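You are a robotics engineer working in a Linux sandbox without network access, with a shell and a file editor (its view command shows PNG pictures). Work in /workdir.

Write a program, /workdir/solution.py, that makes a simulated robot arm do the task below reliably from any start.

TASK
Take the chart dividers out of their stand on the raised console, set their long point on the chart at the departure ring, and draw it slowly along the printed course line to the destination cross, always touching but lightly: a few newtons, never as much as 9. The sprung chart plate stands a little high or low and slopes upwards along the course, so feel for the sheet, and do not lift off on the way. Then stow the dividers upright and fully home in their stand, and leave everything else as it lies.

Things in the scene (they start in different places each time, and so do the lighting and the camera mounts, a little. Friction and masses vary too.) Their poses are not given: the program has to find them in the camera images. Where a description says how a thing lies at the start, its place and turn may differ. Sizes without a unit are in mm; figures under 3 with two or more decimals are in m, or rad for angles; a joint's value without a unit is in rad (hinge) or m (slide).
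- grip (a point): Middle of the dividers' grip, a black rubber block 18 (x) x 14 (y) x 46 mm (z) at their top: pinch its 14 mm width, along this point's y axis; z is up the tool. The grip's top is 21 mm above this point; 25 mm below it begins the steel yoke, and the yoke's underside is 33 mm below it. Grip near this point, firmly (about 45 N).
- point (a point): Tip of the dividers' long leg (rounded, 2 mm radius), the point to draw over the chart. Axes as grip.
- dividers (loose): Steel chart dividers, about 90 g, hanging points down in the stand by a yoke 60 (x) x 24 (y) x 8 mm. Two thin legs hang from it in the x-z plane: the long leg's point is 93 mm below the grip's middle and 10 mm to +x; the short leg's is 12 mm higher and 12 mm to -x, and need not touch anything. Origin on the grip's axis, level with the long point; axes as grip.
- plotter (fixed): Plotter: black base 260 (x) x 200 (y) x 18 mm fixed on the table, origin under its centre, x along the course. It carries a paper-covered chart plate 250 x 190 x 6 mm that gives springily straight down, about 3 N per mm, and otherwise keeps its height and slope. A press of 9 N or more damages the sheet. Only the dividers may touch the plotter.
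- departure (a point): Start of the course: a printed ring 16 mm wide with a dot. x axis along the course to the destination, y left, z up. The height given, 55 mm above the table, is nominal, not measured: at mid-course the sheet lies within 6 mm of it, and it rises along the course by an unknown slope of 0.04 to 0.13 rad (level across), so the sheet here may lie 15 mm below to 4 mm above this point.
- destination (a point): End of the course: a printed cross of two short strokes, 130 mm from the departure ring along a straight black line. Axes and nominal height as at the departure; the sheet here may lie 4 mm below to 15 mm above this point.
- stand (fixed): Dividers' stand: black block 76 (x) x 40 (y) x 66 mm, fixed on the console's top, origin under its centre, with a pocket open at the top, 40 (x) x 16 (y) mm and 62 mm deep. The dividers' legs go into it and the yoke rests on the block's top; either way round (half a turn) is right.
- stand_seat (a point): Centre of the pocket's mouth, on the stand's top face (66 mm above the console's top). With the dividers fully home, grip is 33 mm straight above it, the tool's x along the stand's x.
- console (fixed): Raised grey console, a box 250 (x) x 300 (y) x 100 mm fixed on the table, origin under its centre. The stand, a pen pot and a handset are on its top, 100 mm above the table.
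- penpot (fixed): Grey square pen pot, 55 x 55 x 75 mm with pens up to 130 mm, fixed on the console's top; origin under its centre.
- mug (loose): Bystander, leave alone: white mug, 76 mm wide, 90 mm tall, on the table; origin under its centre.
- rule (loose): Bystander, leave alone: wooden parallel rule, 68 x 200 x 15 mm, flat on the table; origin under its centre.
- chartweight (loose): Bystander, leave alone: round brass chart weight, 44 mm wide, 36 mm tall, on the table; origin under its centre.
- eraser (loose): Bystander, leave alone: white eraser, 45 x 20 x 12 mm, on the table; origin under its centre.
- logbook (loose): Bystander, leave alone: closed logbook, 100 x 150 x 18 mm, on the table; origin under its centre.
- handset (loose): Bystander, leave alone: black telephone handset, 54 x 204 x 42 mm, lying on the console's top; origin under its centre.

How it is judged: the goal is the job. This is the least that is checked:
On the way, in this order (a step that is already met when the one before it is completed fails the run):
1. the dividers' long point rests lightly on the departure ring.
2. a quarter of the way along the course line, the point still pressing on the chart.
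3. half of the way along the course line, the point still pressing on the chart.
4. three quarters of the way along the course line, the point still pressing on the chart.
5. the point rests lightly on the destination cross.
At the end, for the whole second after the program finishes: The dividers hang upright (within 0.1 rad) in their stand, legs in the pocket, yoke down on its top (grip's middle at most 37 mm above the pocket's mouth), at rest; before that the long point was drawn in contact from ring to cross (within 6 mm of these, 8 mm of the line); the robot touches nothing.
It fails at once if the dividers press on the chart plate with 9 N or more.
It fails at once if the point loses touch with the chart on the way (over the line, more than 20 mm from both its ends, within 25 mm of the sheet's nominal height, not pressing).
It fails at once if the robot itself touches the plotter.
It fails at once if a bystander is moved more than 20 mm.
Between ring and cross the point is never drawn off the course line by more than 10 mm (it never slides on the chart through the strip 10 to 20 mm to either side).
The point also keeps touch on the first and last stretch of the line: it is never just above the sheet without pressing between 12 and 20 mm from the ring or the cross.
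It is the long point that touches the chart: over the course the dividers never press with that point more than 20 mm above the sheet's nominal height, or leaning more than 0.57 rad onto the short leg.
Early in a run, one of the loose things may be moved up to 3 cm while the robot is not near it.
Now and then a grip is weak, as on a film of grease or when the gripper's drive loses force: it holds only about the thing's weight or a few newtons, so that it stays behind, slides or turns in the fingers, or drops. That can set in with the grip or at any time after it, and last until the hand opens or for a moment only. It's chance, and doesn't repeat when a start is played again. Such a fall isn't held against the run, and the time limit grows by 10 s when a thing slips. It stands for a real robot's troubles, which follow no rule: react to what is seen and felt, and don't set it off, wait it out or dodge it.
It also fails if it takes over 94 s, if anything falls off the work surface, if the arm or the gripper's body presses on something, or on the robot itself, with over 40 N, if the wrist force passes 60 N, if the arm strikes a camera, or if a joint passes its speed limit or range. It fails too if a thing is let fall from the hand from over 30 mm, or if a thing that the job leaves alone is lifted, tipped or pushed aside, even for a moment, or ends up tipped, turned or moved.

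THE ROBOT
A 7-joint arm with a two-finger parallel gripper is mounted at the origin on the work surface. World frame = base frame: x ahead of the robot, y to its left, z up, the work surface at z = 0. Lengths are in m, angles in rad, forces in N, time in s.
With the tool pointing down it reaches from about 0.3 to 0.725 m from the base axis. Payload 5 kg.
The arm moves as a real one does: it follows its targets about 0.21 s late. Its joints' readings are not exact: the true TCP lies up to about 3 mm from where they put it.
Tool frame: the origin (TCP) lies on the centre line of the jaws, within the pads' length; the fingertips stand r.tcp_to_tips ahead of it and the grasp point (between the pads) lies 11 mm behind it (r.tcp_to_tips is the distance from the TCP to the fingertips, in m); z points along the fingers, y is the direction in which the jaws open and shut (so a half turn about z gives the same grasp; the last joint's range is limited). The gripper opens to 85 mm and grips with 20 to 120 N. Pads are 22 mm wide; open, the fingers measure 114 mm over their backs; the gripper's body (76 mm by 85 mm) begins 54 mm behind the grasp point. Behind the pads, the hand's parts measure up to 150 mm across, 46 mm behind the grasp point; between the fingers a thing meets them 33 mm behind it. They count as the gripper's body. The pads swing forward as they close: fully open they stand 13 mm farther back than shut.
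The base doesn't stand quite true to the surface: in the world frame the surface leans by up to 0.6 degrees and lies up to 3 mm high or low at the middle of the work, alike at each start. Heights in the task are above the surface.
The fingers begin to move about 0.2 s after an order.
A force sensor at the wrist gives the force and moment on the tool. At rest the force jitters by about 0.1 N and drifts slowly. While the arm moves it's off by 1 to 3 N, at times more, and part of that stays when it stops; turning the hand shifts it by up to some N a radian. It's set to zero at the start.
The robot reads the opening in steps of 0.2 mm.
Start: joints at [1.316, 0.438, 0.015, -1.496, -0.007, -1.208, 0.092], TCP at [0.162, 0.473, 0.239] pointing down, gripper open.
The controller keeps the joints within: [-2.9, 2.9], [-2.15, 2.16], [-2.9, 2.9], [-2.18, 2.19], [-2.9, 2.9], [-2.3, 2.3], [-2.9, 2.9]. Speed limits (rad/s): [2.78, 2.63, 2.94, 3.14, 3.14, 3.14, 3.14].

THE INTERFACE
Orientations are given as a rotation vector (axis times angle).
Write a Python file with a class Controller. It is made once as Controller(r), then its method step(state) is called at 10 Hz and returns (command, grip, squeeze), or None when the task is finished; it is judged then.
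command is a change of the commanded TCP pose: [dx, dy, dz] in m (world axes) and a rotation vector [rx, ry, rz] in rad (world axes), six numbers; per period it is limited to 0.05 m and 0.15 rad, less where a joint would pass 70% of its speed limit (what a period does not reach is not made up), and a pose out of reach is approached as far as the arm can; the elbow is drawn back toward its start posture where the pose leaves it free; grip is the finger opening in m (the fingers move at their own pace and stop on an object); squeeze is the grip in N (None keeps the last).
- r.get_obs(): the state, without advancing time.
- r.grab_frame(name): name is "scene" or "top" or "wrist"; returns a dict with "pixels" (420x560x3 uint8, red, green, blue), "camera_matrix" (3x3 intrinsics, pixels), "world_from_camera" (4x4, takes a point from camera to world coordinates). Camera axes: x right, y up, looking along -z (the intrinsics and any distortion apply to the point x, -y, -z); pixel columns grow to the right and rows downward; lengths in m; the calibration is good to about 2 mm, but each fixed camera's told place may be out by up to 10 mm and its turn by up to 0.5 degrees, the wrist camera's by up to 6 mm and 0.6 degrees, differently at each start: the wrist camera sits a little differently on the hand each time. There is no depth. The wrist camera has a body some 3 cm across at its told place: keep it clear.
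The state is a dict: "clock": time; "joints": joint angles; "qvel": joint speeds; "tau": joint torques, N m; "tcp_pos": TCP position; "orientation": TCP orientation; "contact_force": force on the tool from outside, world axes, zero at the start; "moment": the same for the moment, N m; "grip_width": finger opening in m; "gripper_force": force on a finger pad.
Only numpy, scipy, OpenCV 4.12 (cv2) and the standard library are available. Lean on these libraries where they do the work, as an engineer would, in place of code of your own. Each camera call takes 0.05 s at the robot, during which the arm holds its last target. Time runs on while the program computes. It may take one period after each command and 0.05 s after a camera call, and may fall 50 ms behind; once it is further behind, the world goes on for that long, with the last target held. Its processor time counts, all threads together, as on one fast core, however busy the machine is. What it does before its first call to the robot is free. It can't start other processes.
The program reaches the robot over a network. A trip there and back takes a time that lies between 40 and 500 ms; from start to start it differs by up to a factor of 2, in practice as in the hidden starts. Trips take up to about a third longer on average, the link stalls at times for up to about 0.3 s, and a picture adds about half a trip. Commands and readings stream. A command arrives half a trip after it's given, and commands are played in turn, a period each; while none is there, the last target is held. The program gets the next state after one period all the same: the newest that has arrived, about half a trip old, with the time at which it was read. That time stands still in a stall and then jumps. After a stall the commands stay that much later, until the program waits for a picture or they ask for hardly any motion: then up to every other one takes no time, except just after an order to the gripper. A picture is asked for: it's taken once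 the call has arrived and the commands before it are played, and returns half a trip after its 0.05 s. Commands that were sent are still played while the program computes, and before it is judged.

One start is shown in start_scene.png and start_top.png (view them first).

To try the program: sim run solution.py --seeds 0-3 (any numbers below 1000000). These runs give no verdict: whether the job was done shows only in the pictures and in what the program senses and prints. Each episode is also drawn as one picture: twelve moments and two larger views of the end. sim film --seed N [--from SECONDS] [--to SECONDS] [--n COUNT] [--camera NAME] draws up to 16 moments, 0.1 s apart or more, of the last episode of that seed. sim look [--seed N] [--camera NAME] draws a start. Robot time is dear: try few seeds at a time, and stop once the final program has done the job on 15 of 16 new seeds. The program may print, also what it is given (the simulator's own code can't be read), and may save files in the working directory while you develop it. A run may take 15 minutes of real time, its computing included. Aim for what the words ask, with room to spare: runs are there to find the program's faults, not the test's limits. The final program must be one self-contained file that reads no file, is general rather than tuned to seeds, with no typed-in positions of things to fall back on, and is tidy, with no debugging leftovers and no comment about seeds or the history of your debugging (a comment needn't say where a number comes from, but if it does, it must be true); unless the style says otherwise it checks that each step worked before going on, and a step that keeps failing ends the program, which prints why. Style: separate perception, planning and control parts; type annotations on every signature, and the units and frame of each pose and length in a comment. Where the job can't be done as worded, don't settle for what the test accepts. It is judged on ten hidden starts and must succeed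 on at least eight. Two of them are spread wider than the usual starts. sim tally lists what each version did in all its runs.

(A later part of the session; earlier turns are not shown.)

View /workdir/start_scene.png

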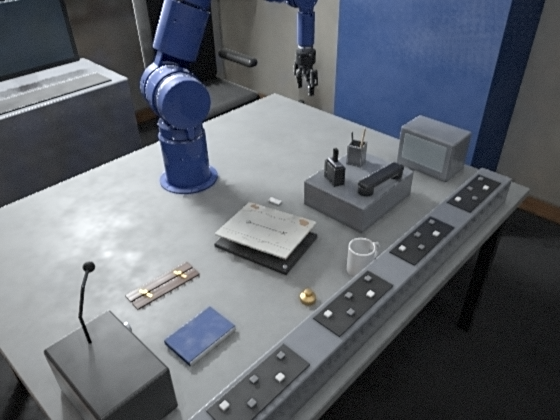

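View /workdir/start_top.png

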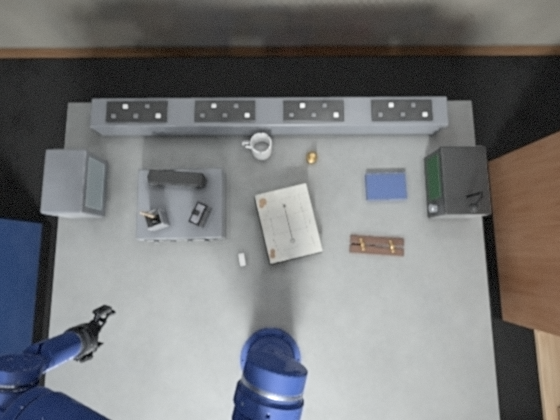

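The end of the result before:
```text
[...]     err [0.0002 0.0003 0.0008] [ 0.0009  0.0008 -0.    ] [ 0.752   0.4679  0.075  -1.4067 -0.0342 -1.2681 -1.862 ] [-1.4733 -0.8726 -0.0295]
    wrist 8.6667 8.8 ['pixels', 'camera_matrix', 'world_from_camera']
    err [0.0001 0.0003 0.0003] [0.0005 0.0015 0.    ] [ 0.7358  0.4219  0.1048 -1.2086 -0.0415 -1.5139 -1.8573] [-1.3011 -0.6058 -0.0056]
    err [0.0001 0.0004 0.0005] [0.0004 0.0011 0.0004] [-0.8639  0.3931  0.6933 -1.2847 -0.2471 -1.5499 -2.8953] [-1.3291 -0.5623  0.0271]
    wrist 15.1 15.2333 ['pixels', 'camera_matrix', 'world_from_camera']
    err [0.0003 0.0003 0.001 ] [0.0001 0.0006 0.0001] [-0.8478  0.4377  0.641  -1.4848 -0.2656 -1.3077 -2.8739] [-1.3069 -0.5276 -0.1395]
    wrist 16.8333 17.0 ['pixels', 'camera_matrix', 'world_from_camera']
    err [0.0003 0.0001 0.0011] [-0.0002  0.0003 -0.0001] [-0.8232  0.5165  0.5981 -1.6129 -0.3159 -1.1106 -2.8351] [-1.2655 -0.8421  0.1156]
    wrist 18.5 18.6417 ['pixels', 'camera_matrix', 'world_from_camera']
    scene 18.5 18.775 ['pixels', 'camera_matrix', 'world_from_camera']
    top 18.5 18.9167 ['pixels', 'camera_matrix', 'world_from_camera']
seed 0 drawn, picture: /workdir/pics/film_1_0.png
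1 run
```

```bash
cd /workdir; python3 -c "
import cv2,numpy as np,pickle
fr,log=pickle.load(open('dev/p1.pkl','rb'))
im=[f['pixels'][...,::-1] for n,f,s in fr][3:9]
cv2.imwrite('m.png',np.vstack([np.hstack(im[i*3:i*3+3]) for i in range(2)]))
cv2.imwrite('m2.png',np.hstack([cv2.resize(im[1][100:400,130:430],None,fx=3,fy=3,interpolation=cv2.INTER_CUBIC),cv2.resize(fr[0][1]['pixels'][180:280,130:230,::-1],None,fx=9,fy=9,interpolation=cv2.INTER_CUBIC)]))
"
```

View /workdir/m.png

View /workdir/m2.png

View /workdir/pics/film_1_0.png

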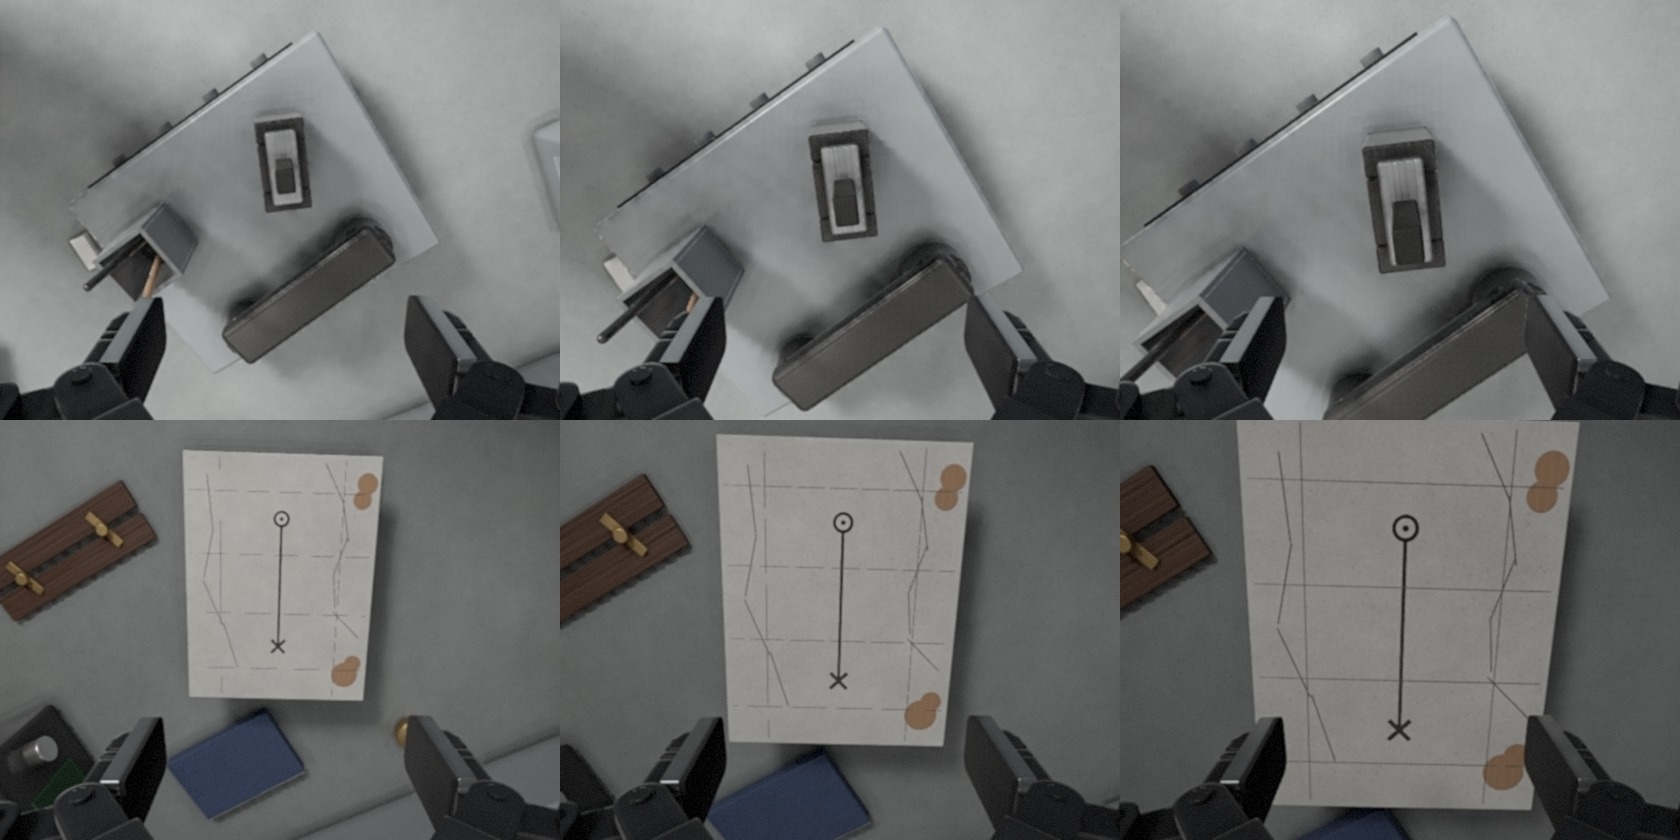

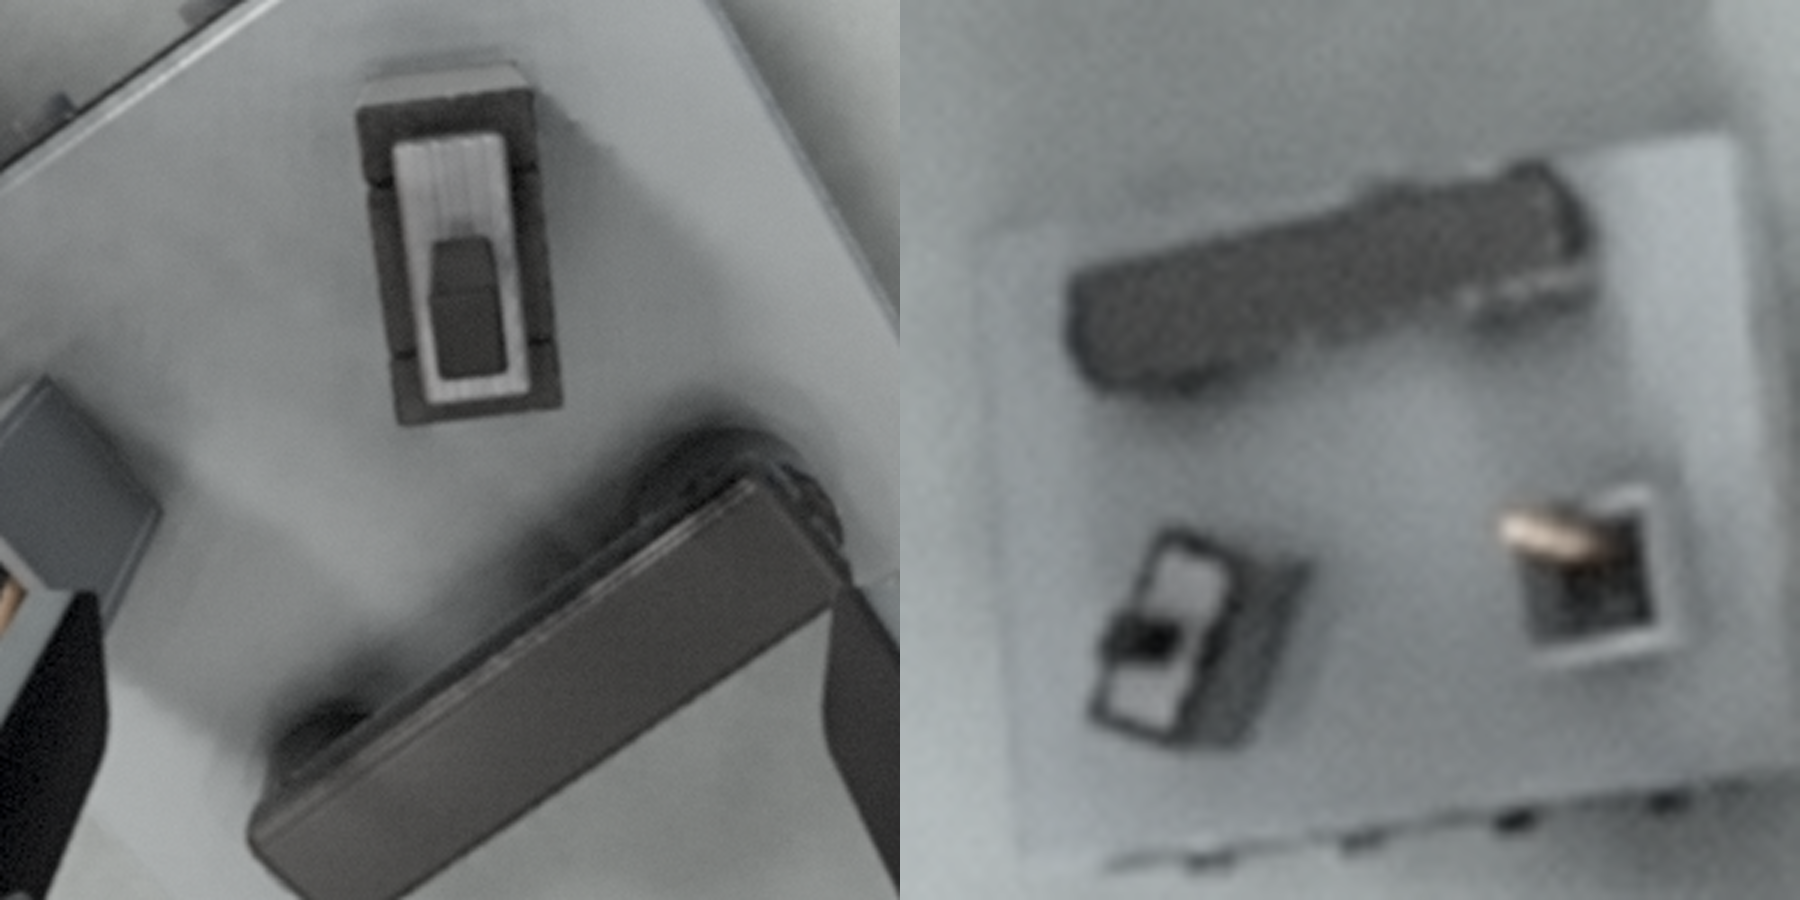

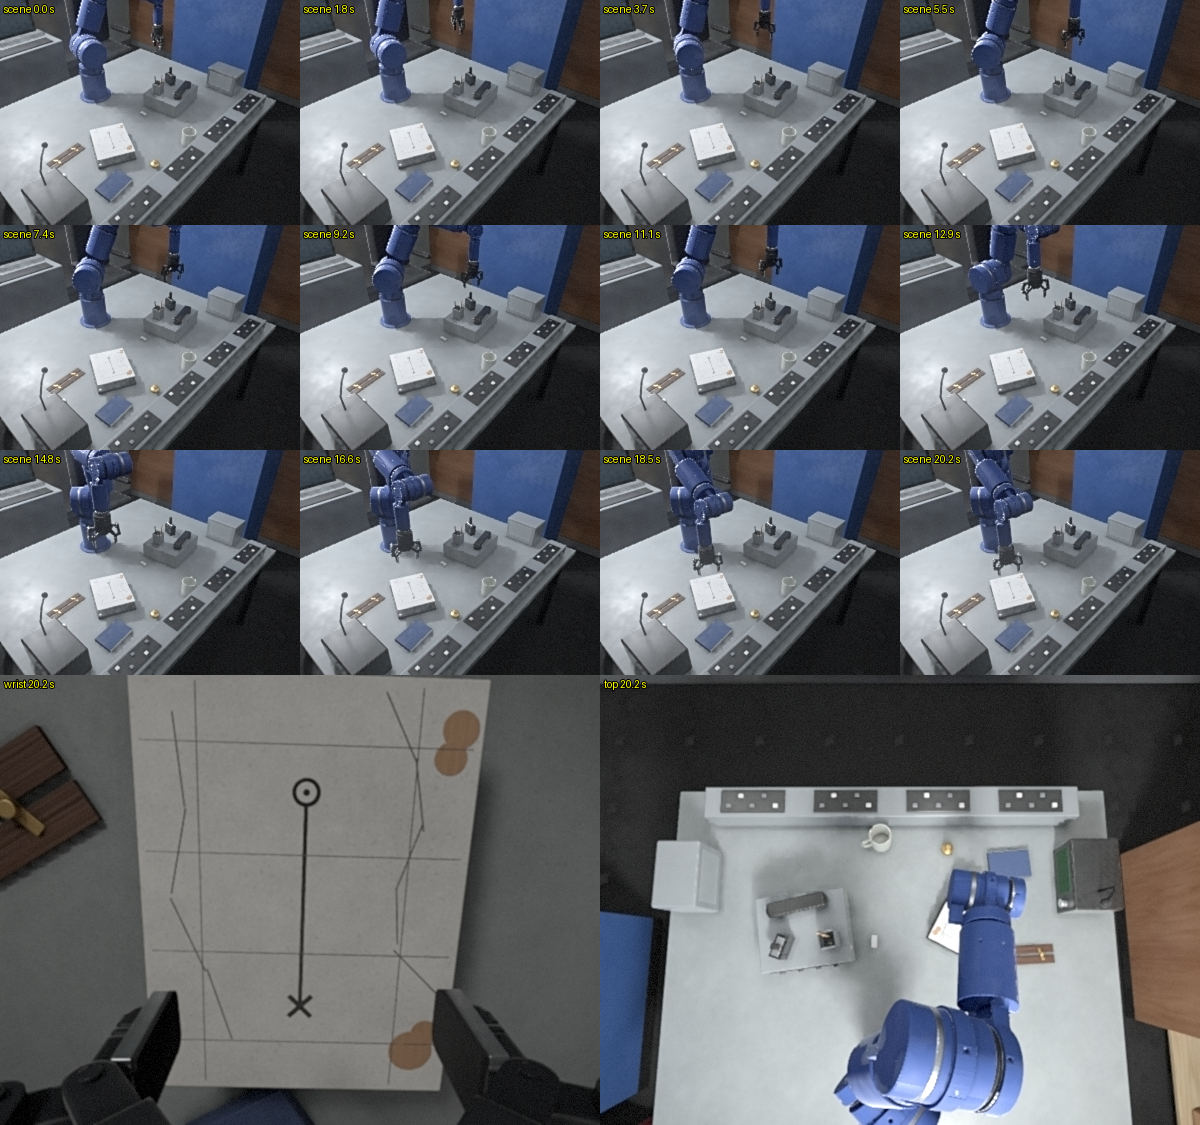

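```bash
cd /workdir; python3 -c "import matplotlib; print(matplotlib.__version__)"; cat > dev/plot.py <<'E'
import cv2,numpy as np
def plot(t,series,fn,W=1600,H=200):
    out=[]
    for name,Y in series:
        Y=np.asarray(Y,float).reshape(len(t),-1);im=np.full((H,W,3),255,np.uint8)
        lo,hi=np.nanmin(Y),np.nanmax(Y)+1e-9
        X=((np.asarray(t)-t[0])/(t[-1]-t[0])*(W-70)+60)
        for v in np.linspace(lo,hi,5):
            y=int(H-10-(v-lo)/(hi-lo)*(H-25));cv2.line(im,(60,y),(W,y),(220,220,220));cv2.putText(im,f'{v:.3f}',(0,y+4),0,.4,(0,0,0))
        for s in range(int(t[0])+1,int(t[-1])+1,max(1,int((t[-1]-t[0])/30))):
            x=int((s-t[0])/(t[-1]-t[0])*(W-70)+60);cv2.line(im,(x,0),(x,H),(230,230,230));cv2.putText(im,str(s),(x,H-1),0,.35,(0,0,0))
        for k in range(Y.shape[1]):
            ok=np.isfinite(Y[:,k])
            cv2.polylines(im,[np.c_[X,H-10-(Y[:,k]-lo)/(hi-lo)*(H-25)][ok].astype(np.int32)],False,[(0,0,255),(0,150,0),(255,0,0),(0,0,0)][k%4],1,cv2.LINE_AA)
        cv2.putText(im,name,(70,12),0,.5,(0,0,0));out.append(im)
    cv2.imwrite(fn,np.vstack(out))
E
python3 -c "
import sys;sys.path.insert(0,'dev')
from plot import *;import pickle
fr,log=pickle.load(open('dev/p1.pkl','rb'));log=log[1:]
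g=lambda k:np.array([s[k] for s,p in log])
plot(g('clock'),[('pos',g('tcp_pos')),('F',g('contact_force')),('M',g('moment')),('err',g('tcp_pos')-np.array([p for s,p in log]))],'m.png',H=250)
from scipy.spatial.transform import Rotation as R
for n,f,s in fr:
  if n=='wrist':
    Rm=R.from_rotvec(s['orientation']);T=f['world_from_camera'];print(Rm.inv().apply(T[:3,3]-s['tcp_pos']),(Rm.inv()*R.from_matrix(T[:3,:3])).as_rotvec())
im=fr[6][1]['pixels'][...,::-1]
cv2.imwrite('m2.png',np.vstack([cv2.resize(np.hstack([i[270:420,40:200],i[270:420,380:540]]),None,fx=5,fy=5,interpolation=cv2.INTER_CUBIC) for i in (fr[2][1]['pixels'][...,::-1],fr[5][1]['pixels'][...,::-1])]))
"
```

View /workdir/m.png

View /workdir/m2.png

```text
[ 0.07655277 -0.00080228 -0.13509966] [2.05727928 2.05694763 0.31529913]
[ 0.07571717 -0.00104142 -0.13513506] [2.05550042 2.05740092 0.31732479]
[ 0.07650827 -0.00071882 -0.13520175] [2.05700345 2.05694353 0.31512595]
[ 0.07652486 -0.00075212 -0.13535807] [2.05679722 2.05673337 0.31492159]
[ 0.07657111 -0.00075006 -0.13511708] [2.05728688 2.05690055 0.31537992]
[ 0.07653947 -0.00080411 -0.1351309 ] [2.05716727 2.05699906 0.31533785]
[ 0.07653814 -0.00078991 -0.13534834] [2.05703796 2.05676592 0.31597914]
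Traceback (most recent call last):
  File "<string>", line 1, in <module>
    import matplotlib; print(matplotlib.__version__)
    ^^^^^^^^^^^^^^^^^
ModuleNotFoundError: No module named 'matplotlib'
```

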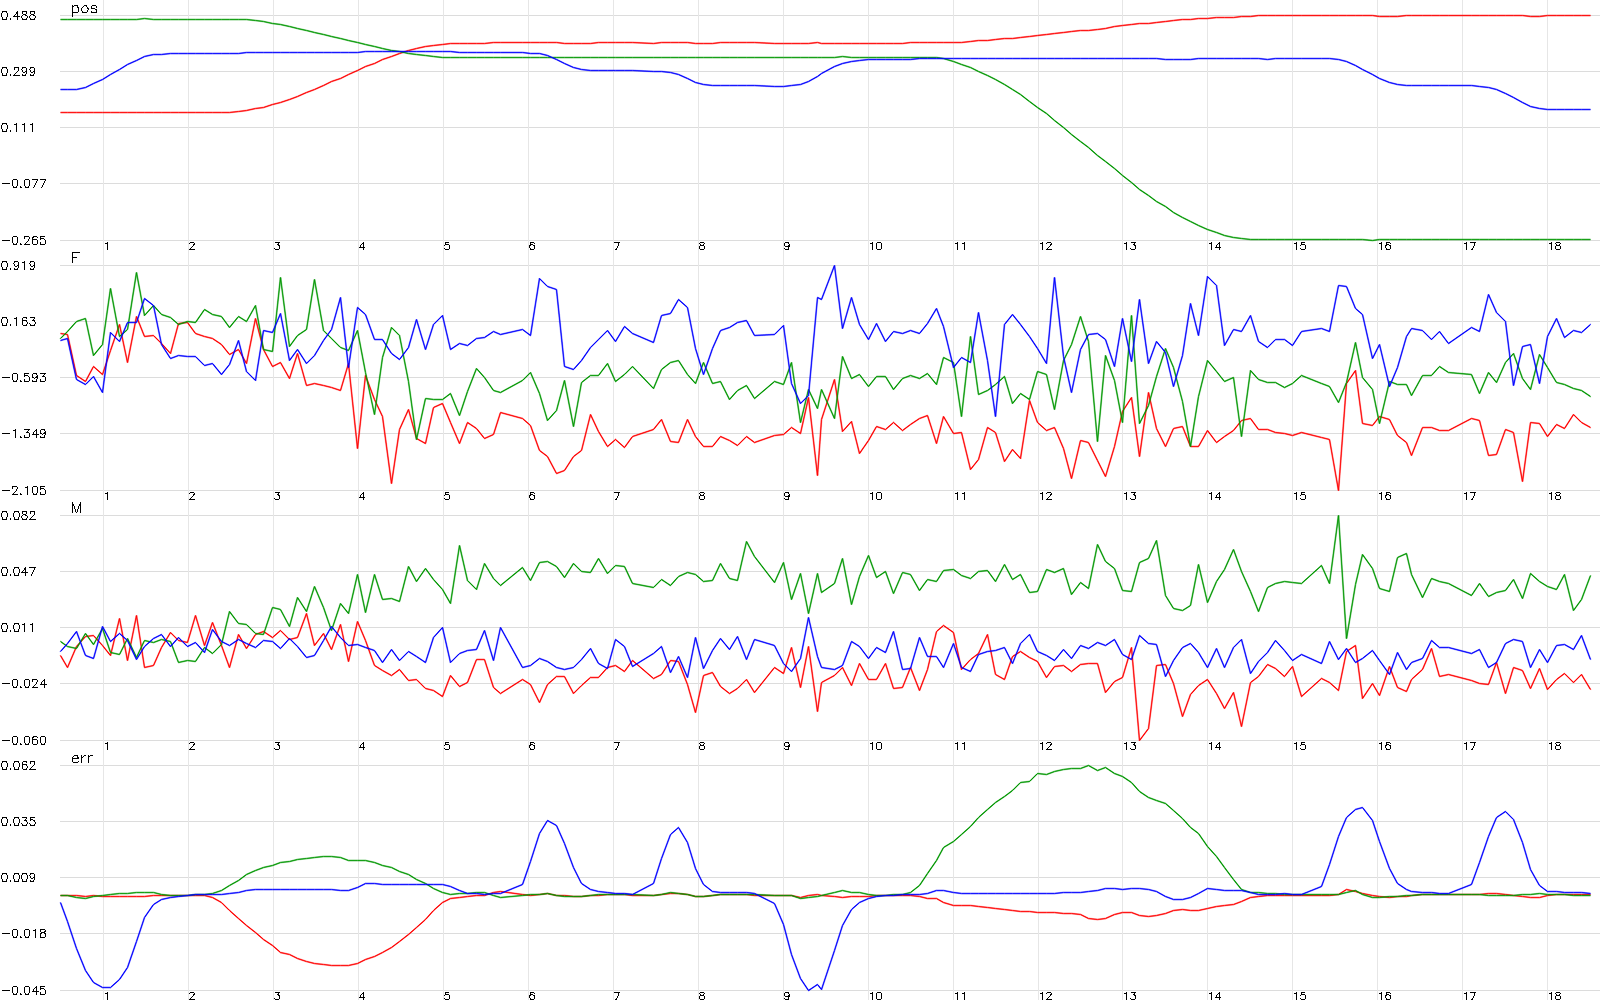

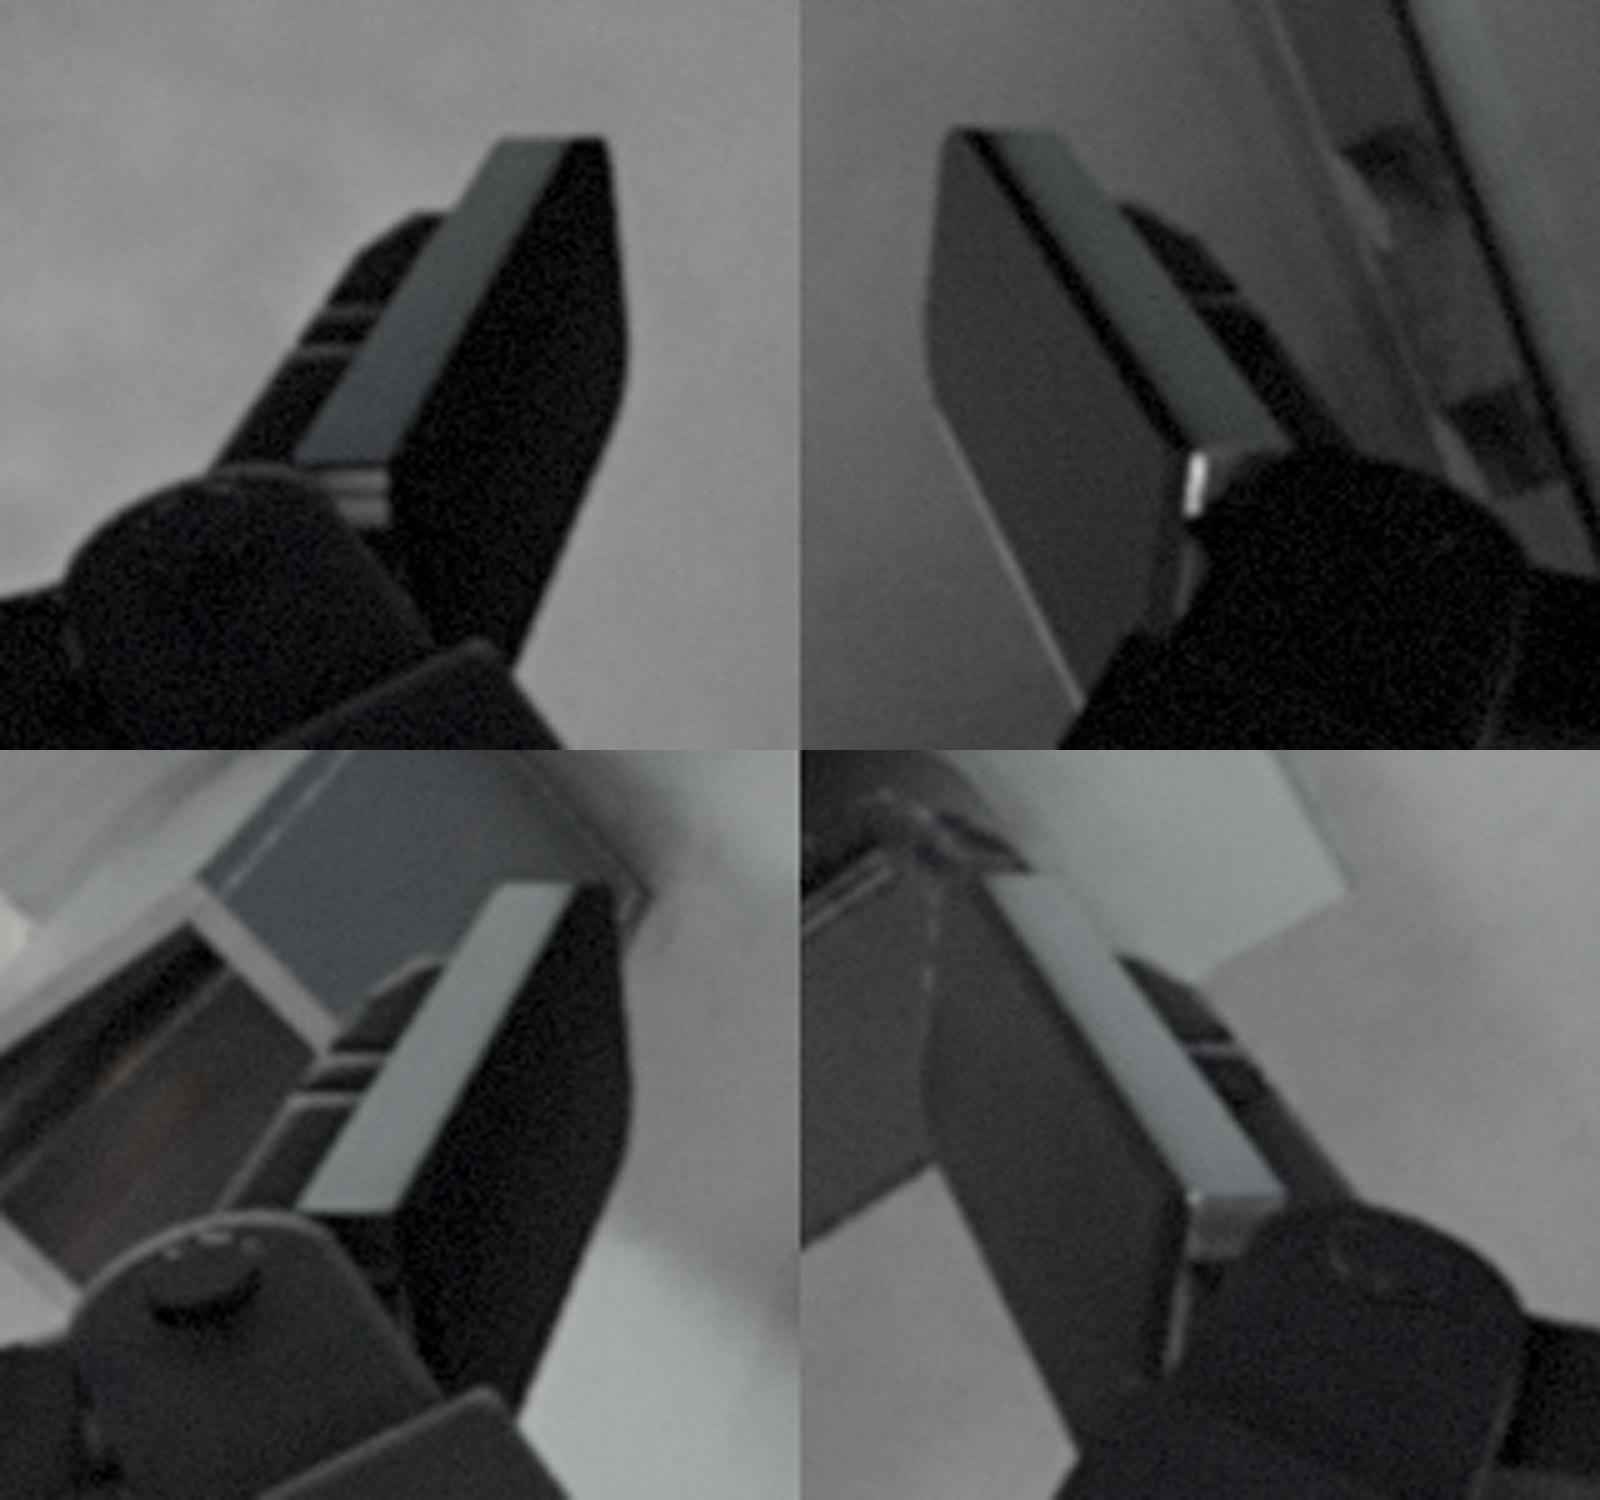

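```bash
cd /workdir; mkdir -p dev/top; for s in $(seq 0 47); do p=$(sim look --seed $s --camera top | awk '{print $2}'); mv $p dev/top/$s.png; done; cp start_top.png dev/top/48.png
cat > dev/coarse.py <<'E'
import cv2,numpy as np,pickle,time
fr,log=pickle.load(open('dev/p1.pkl','rb'))
K=fr[0][1]['camera_matrix'];T=fr[0][1]['world_from_camera']
Tc=np.linalg.inv(T@np.diag([1,-1,-1,1]))
def rectify(g,z,x0,y0,nx,ny,res):
    H=K@Tc[:3]@np.array([[res,0,x0],[0,res,y0],[0,0,z],[0,0,1]])
    return cv2.warpPerspective(g,H,(nx,ny),flags=cv2.INTER_LINEAR|cv2.WARP_INVERSE_MAP,borderMode=cv2.BORDER_REPLICATE)
def templ(layers,yaw,res):
    n=int(np.hypot(*layers[0][:2])/2/res)+1;a=np.arange(-n,n+1)*res;X,Y=np.meshgrid(a,a)
    u=X*np.cos(yaw)+Y*np.sin(yaw);v=-X*np.sin(yaw)+Y*np.cos(yaw);t=np.zeros_like(u);m=None
    for lx,ly,val in layers:
        w=np.clip((lx/2-abs(u))/res+.5,0,1)*np.clip((ly/2-abs(v))/res+.5,0,1)
        if m is None:m=(w>.5);t[:]=val
        t=t*(1-w)+val*w
    return cv2.GaussianBlur(t.astype(np.float32),(0,0),.7),m.astype(np.float32),n
def search(g,z,layers,res,step):
    x0,y0=.1,-.75;r=rectify(g,z,x0,y0,int(.8/res),int(1.5/res),res);best=None
    for yaw in np.arange(-np.pi/2,np.pi/2,step):
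        t,m,n=templ(layers,yaw,res);t=(t-t[m>0].mean())*m;t/=np.sqrt((t*t).mean()*t.size/m.sum())*m.sum();m/=m.sum()
        c=cv2.filter2D(r,-1,t);mu=cv2.filter2D(r,-1,m);sd=np.sqrt(np.maximum(cv2.filter2D(r*r,-1,m)-mu*mu,0)+.05**2)
        s=c/sd
        if best is None:best=s;arg=np.full_like(s,yaw)
        else:arg[s>best]=yaw;best=np.maximum(best,s)
    out=[]
    for k in range(2):
        _,v,_,(i,j)=cv2.minMaxLoc(best);out.append((x0+i*res,y0+j*res,arg[j,i],v));cv2.circle(best,(i,j),int(.05/res),-1,-1)
    return np.array(out)
np.set_printoptions(precision=3,suppress=True,linewidth=200)
tiles=[]
for s in range(49):
    im=cv2.imread(f'dev/top/{s}.png');g=np.log(cv2.cvtColor(im,cv2.COLOR_BGR2GRAY).astype(np.float32)+20)
    t=time.process_time()
    a=search(g,.169,[(.092,.056,1),(.076,.04,0),(.06,.024,1),(.018,.024,0)],.003,np.pi/18)
    b=search(g,.055,[(.28,.22,0),(.25,.19,1)],.006,np.pi/30)
    print(s,a[0],a[1,3].round(2),b[0],b[1,3].round(2),round(time.process_time()-t,2))
    for (x,y,yaw,_),z,l in((a[0],.169,.05),(b[0],.055,.12)):
        P=np.array([[x+k*l*np.cos(yaw),y+k*l*np.sin(yaw),z,1] for k in(-1,1)]);p=P@(K@Tc[:3]).T;p=(p[:,:2]/p[:,2:]).astype(int);cv2.line(im,p[0],p[1],(0,0,255))
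    tiles.append(im[130:300,110:390])
cv2.imwrite('m.png',np.vstack([np.hstack(tiles[i*7:i*7+7]) for i in range(7)]))
E
python3 dev/coarse.py
```

View /workdir/m.png

```text
0 [ 0.394  0.351 -0.349  0.641] 0.52 [ 0.49  -0.264 -0.524  0.792] 0.59 0.58
1 [ 0.829  0.498 -1.571  0.539] 0.52 [ 0.472 -0.204  0.419  0.882] 0.6 0.57
2 [0.481 0.315 0.175 0.602] 0.57 [ 0.43  -0.234 -0.419  0.829] 0.56 0.57
3 [0.895 0.486 0.    0.712] 0.66 [ 0.574 -0.15   0.105  0.756] 0.54 0.59
4 [ 0.841  0.465 -1.571  0.557] 0.55 [ 0.532 -0.048 -0.419  0.805] 0.56 0.6
5 [ 0.853  0.51  -1.571  0.556] 0.52 [ 0.508 -0.06  -0.209  0.824] 0.63 0.6
6 [ 0.598 -0.75   0.     0.577] 0.56 [ 0.454 -0.21  -0.105  0.764] 0.55 0.62
7 [ 0.466  0.102 -0.175  0.645] 0.56 [ 0.502 -0.216 -0.314  0.826] 0.58 0.6
8 [ 0.895 -0.651 -1.571  0.547] 0.54 [ 0.562 -0.192  0.209  0.821] 0.56 0.61
9 [0.433 0.138 0.349 0.586] 0.57 [ 0.61  -0.09   0.314  0.865] 0.59 0.59
10 [0.895 0.216 0.    0.66 ] 0.61 [ 0.61  -0.174 -0.419  0.84 ] 0.57 0.58
11 [ 0.475  0.207 -0.175  0.64 ] 0.55 [ 0.478 -0.258 -0.524  0.715] 0.61 0.59
12 [ 0.85   0.204 -1.571  0.569] 0.54 [ 0.526 -0.03  -0.314  0.846] 0.53 0.6
13 [0.454 0.255 0.175 0.632] 0.6 [ 0.61  -0.204 -0.209  0.808] 0.65 0.61
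14 [0.592 0.348 0.175 0.605] 0.57 [ 0.514 -0.252  0.314  0.851] 0.59 0.61
15 [ 0.865  0.471 -1.571  0.524] 0.51 [ 0.508 -0.162 -0.524  0.847] 0.58 0.6
16 [ 0.817  0.474 -1.571  0.539] 0.54 [ 0.58  -0.204 -0.105  0.855] 0.54 0.6
17 [0.502 0.42  0.349 0.648] 0.56 [ 0.58  -0.192 -0.209  0.794] 0.61 0.61
18 [0.895 0.489 0.    0.72 ] 0.58 [ 0.616 -0.108 -0.419  0.87 ] 0.58 0.62
19 [0.535 0.339 0.175 0.619] 0.57 [ 0.532 -0.18  -0.419  0.86 ] 0.58 0.6
20 [ 0.544  0.387 -1.571  0.544] 0.54 [ 0.514 -0.168 -0.     0.833] 0.56 0.61
21 [0.853 0.552 0.    0.571] 0.55 [ 0.574 -0.162 -0.419  0.831] 0.57 0.6
22 [0.625 0.747 0.    0.562] 0.56 [ 0.532 -0.258  0.105  0.802] 0.59 0.62
23 [0.895 0.504 0.    0.693] 0.62 [ 0.634 -0.21  -0.419  0.848] 0.55 0.58
24 [ 0.415  0.219 -0.349  0.596] 0.55 [ 0.574 -0.234 -0.     0.844] 0.56 0.6
25 [ 0.853  0.204 -1.571  0.55 ] 0.54 [ 0.508 -0.09  -0.105  0.837] 0.66 0.6
26 [ 0.481  0.198 -0.175  0.675] 0.56 [ 0.58  -0.06   0.209  0.862] 0.58 0.62
27 [0.895 0.492 0.    0.719] 0.59 [ 0.562 -0.078 -0.209  0.859] 0.57 0.58
28 [ 0.895 -0.675 -1.571  0.598] 0.57 [ 0.532 -0.18  -0.524  0.859] 0.55 0.6
29 [ 0.835  0.486 -1.571  0.552] 0.52 [ 0.52  -0.264 -0.209  0.826] 0.57 0.6
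30 [0.835 0.525 0.    0.553] 0.54 [ 0.508 -0.246  0.105  0.851] 0.59 0.6
31 [ 0.439  0.375 -0.349  0.666] 0.56 [ 0.586 -0.084 -0.105  0.809] 0.54 0.6
32 [ 0.895 -0.537  0.     0.676] 0.67 [ 0.52  -0.078 -0.209  0.824] 0.57 0.59
33 [0.895 0.204 0.    0.659] 0.66 [ 0.538 -0.228 -0.314  0.799] 0.58 0.58
34 [ 0.487  0.261 -0.175  0.674] 0.55 [ 0.526 -0.186  0.105  0.828] 0.58 0.58
35 [0.568 0.294 0.349 0.529] 0.52 [ 0.466 -0.234 -0.314  0.742] 0.55 0.6
36 [0.556 0.324 0.349 0.577] 0.55 [ 0.454 -0.198 -0.105  0.811] 0.6 0.6
37 [ 0.436  0.09  -0.524  0.725] 0.6 [ 0.46  -0.186  0.209  0.814] 0.59 0.6
38 [0.895 0.495 0.    0.675] 0.56 [ 0.586 -0.234  0.105  0.887] 0.6 0.6
39 [ 0.427  0.144 -0.175  0.694] 0.54 [ 0.58  -0.108 -0.209  0.864] 0.54 0.6
40 [ 0.451  0.141 -0.349  0.646] 0.55 [ 0.58  -0.168 -0.419  0.832] 0.56 0.6
41 [0.553 0.123 0.    0.676] 0.55 [ 0.538 -0.15   0.314  0.855] 0.55 0.61
42 [0.895 0.225 0.    0.577] 0.52 [ 0.622 -0.072  0.105  0.842] 0.57 0.59
43 [ 0.499  0.426 -0.175  0.628] 0.56 [ 0.646 -0.072 -0.105  0.858] 0.57 0.59
44 [0.538 0.279 0.175 0.571] 0.54 [ 0.52  -0.24  -0.105  0.815] 0.59 0.57
45 [ 0.457 -0.75   0.     0.564] 0.56 [ 0.514 -0.198  0.314  0.809] 0.59 0.59
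46 [ 0.661 -0.75   0.     0.542] 0.54 [ 0.574 -0.246 -0.314  0.795] 0.57 0.59
47 [ 0.895 -0.552  0.     0.589] 0.58 [ 0.592 -0.12  -0.419  0.834] 0.55 0.58
48 [ 0.517  0.231 -0.349  0.648] 0.54 [ 0.496 -0.072  0.209  0.752] 0.52 0.59
```

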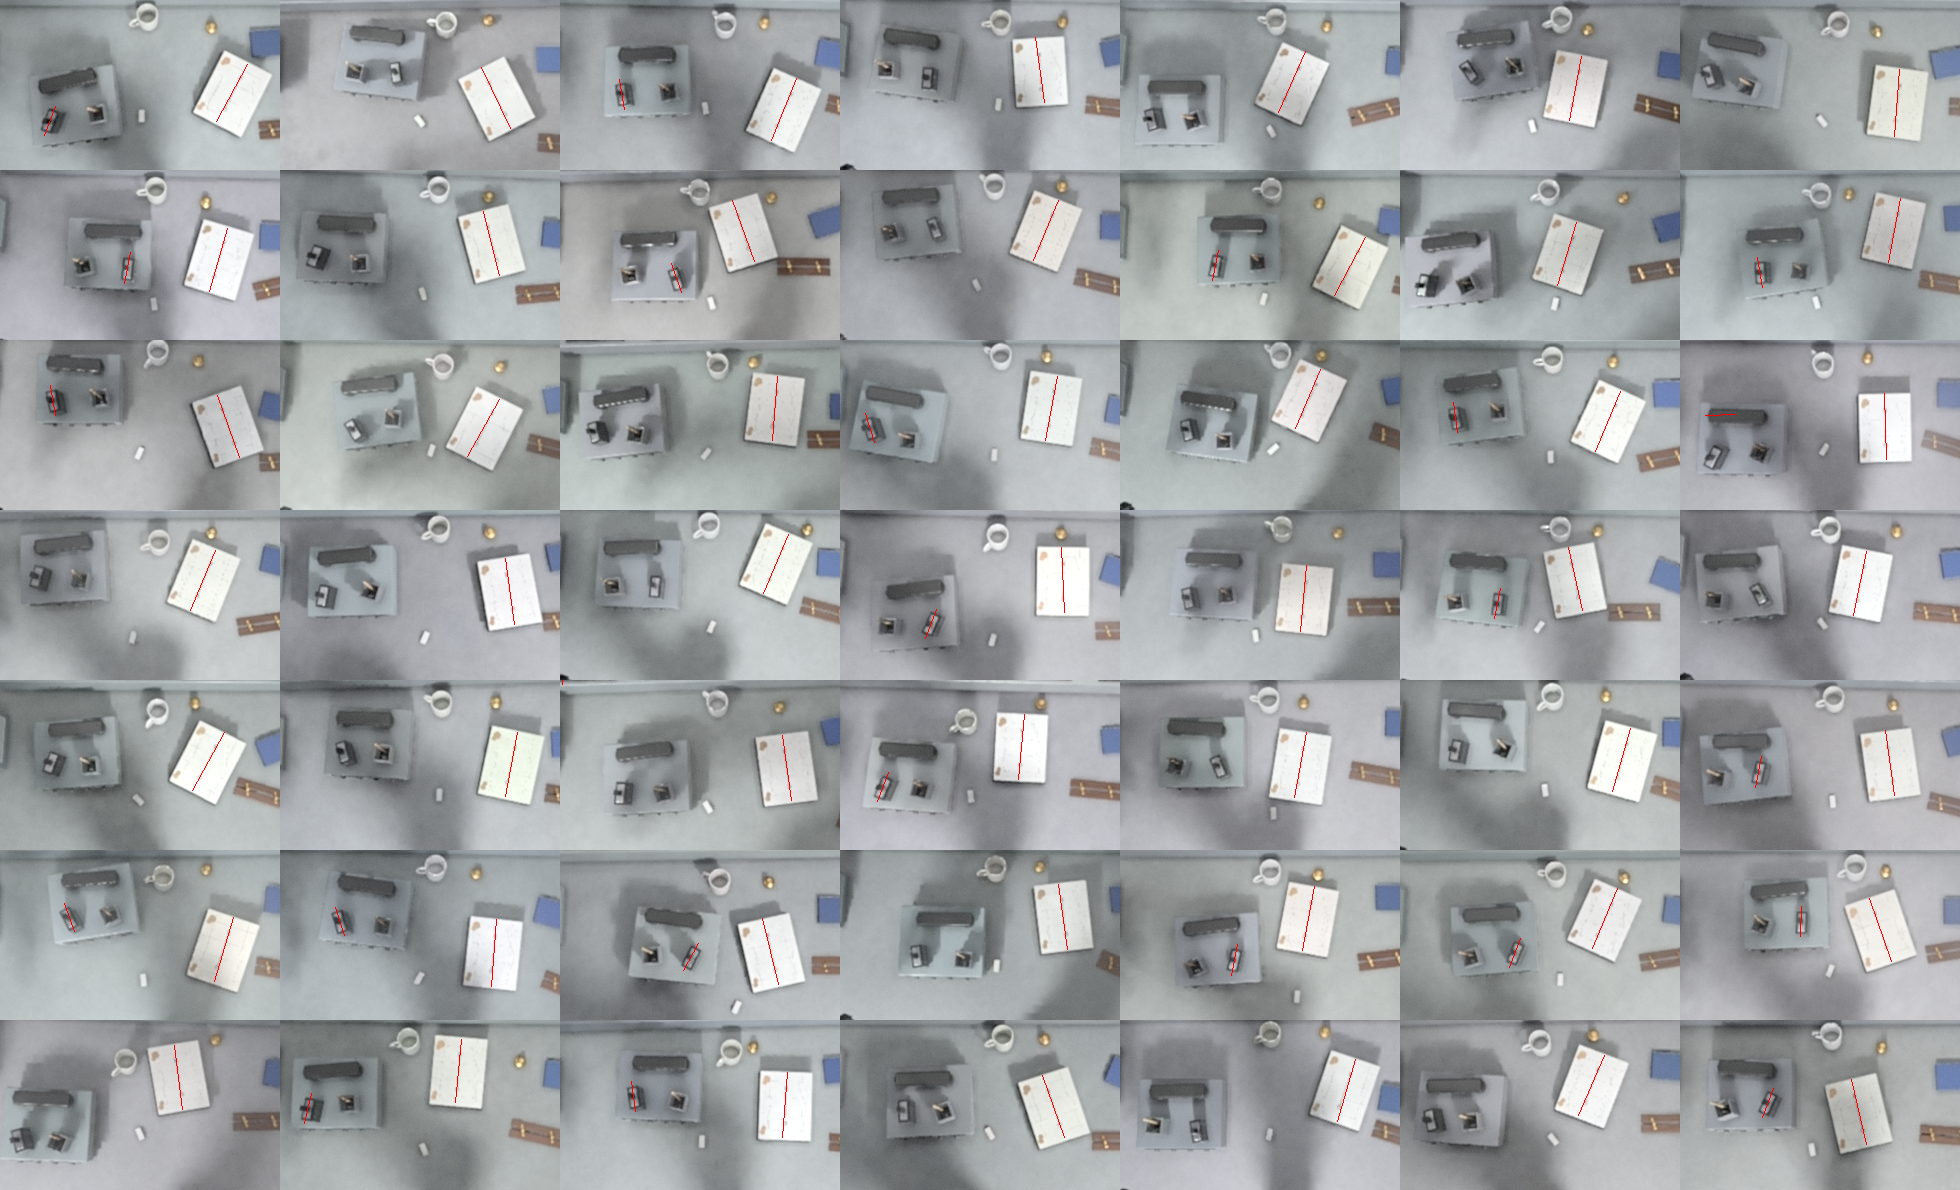

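```bash
cd /workdir; cat > dev/kin.py <<'E'
import numpy as np,pickle
from scipy.spatial.transform import Rotation as R
from scipy.optimize import least_squares
fr,log=pickle.load(open('dev/p1.pkl','rb'))
Q=np.array([s['joints'] for s,p in log]);P=np.array([s['tcp_pos'] for s,p in log]);O=R.from_rotvec([s['orientation'] for s,p in log])
def fk(Q,d,sg):
    r=R.identity(len(Q));p=np.zeros((len(Q),3))
    for i in range(7):
        r=r*R.from_euler('zy'[i%2],sg[i]*Q[:,i])
        if i%2==0:p=p+r.apply([0,0,d[i//2]])
    return p,r
import itertools
for sg in itertools.product([1,-1],repeat=3):
    sg=[1,sg[0],1,sg[1],1,sg[2],1]
    s=least_squares(lambda d:(fk(Q,d,sg)[0]-P).ravel(),[.3,.4,.4,.3]);
    print(sg,s.x.round(4),np.abs(s.fun).max(),(fk(Q,s.x,sg)[1].inv()*O).as_rotvec()[[0,100]].round(3).ravel())
E
python3 dev/kin.py
```

```text
[1, 1, 1, 1, 1, 1, 1] [ 0.3865 -0.4977 -0.2288 -0.7416] 0.11403560175473065 [-1.325  0.1    2.846  0.484 -1.189  2.867]
[1, 1, 1, 1, 1, -1, 1] [-0.3572  0.8828 -0.2282 -0.0138] 0.14300798099875292 [ 3.108 -0.278  0.231 -0.831  2.742  1.086]
[1, 1, 1, -1, 1, 1, 1] [-0.2297  0.6304  0.2832  0.0016] 0.05230010814128522 [ 2.925 -0.268  1.115 -0.902  3.004  0.178]
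[1, 1, 1, -1, 1, -1, 1] [-0.8378  0.6272  0.2852 -0.6128] 0.055497682532929304 [-0.    -0.     3.141  0.    -0.     3.141]
[1, -1, 1, 1, 1, 1, 1] [ 0.1515 -0.7626 -0.2222 -0.8352] 0.25113314075750537 [ 0.004  0.     3.141 -0.    -0.01   3.141]
[1, -1, 1, 1, 1, -1, 1] [ 0.8896 -0.7831 -0.2471  0.1206] 0.22024304113670654 [-2.923  0.268  1.119  0.902 -3.002  0.169]
[1, -1, 1, -1, 1, 1, 1] [ 0.6889 -0.4955  0.3316 -0.1283] 0.12578059359488025 [-3.108  0.278  0.235  0.83  -2.744  1.077]
[1, -1, 1, -1, 1, -1, 1] [ 1.8206 -2.6168  0.3097 -1.0443] 0.09123798145465362 [ 1.329 -0.1    2.845  0.485 -1.179 -2.871]
```

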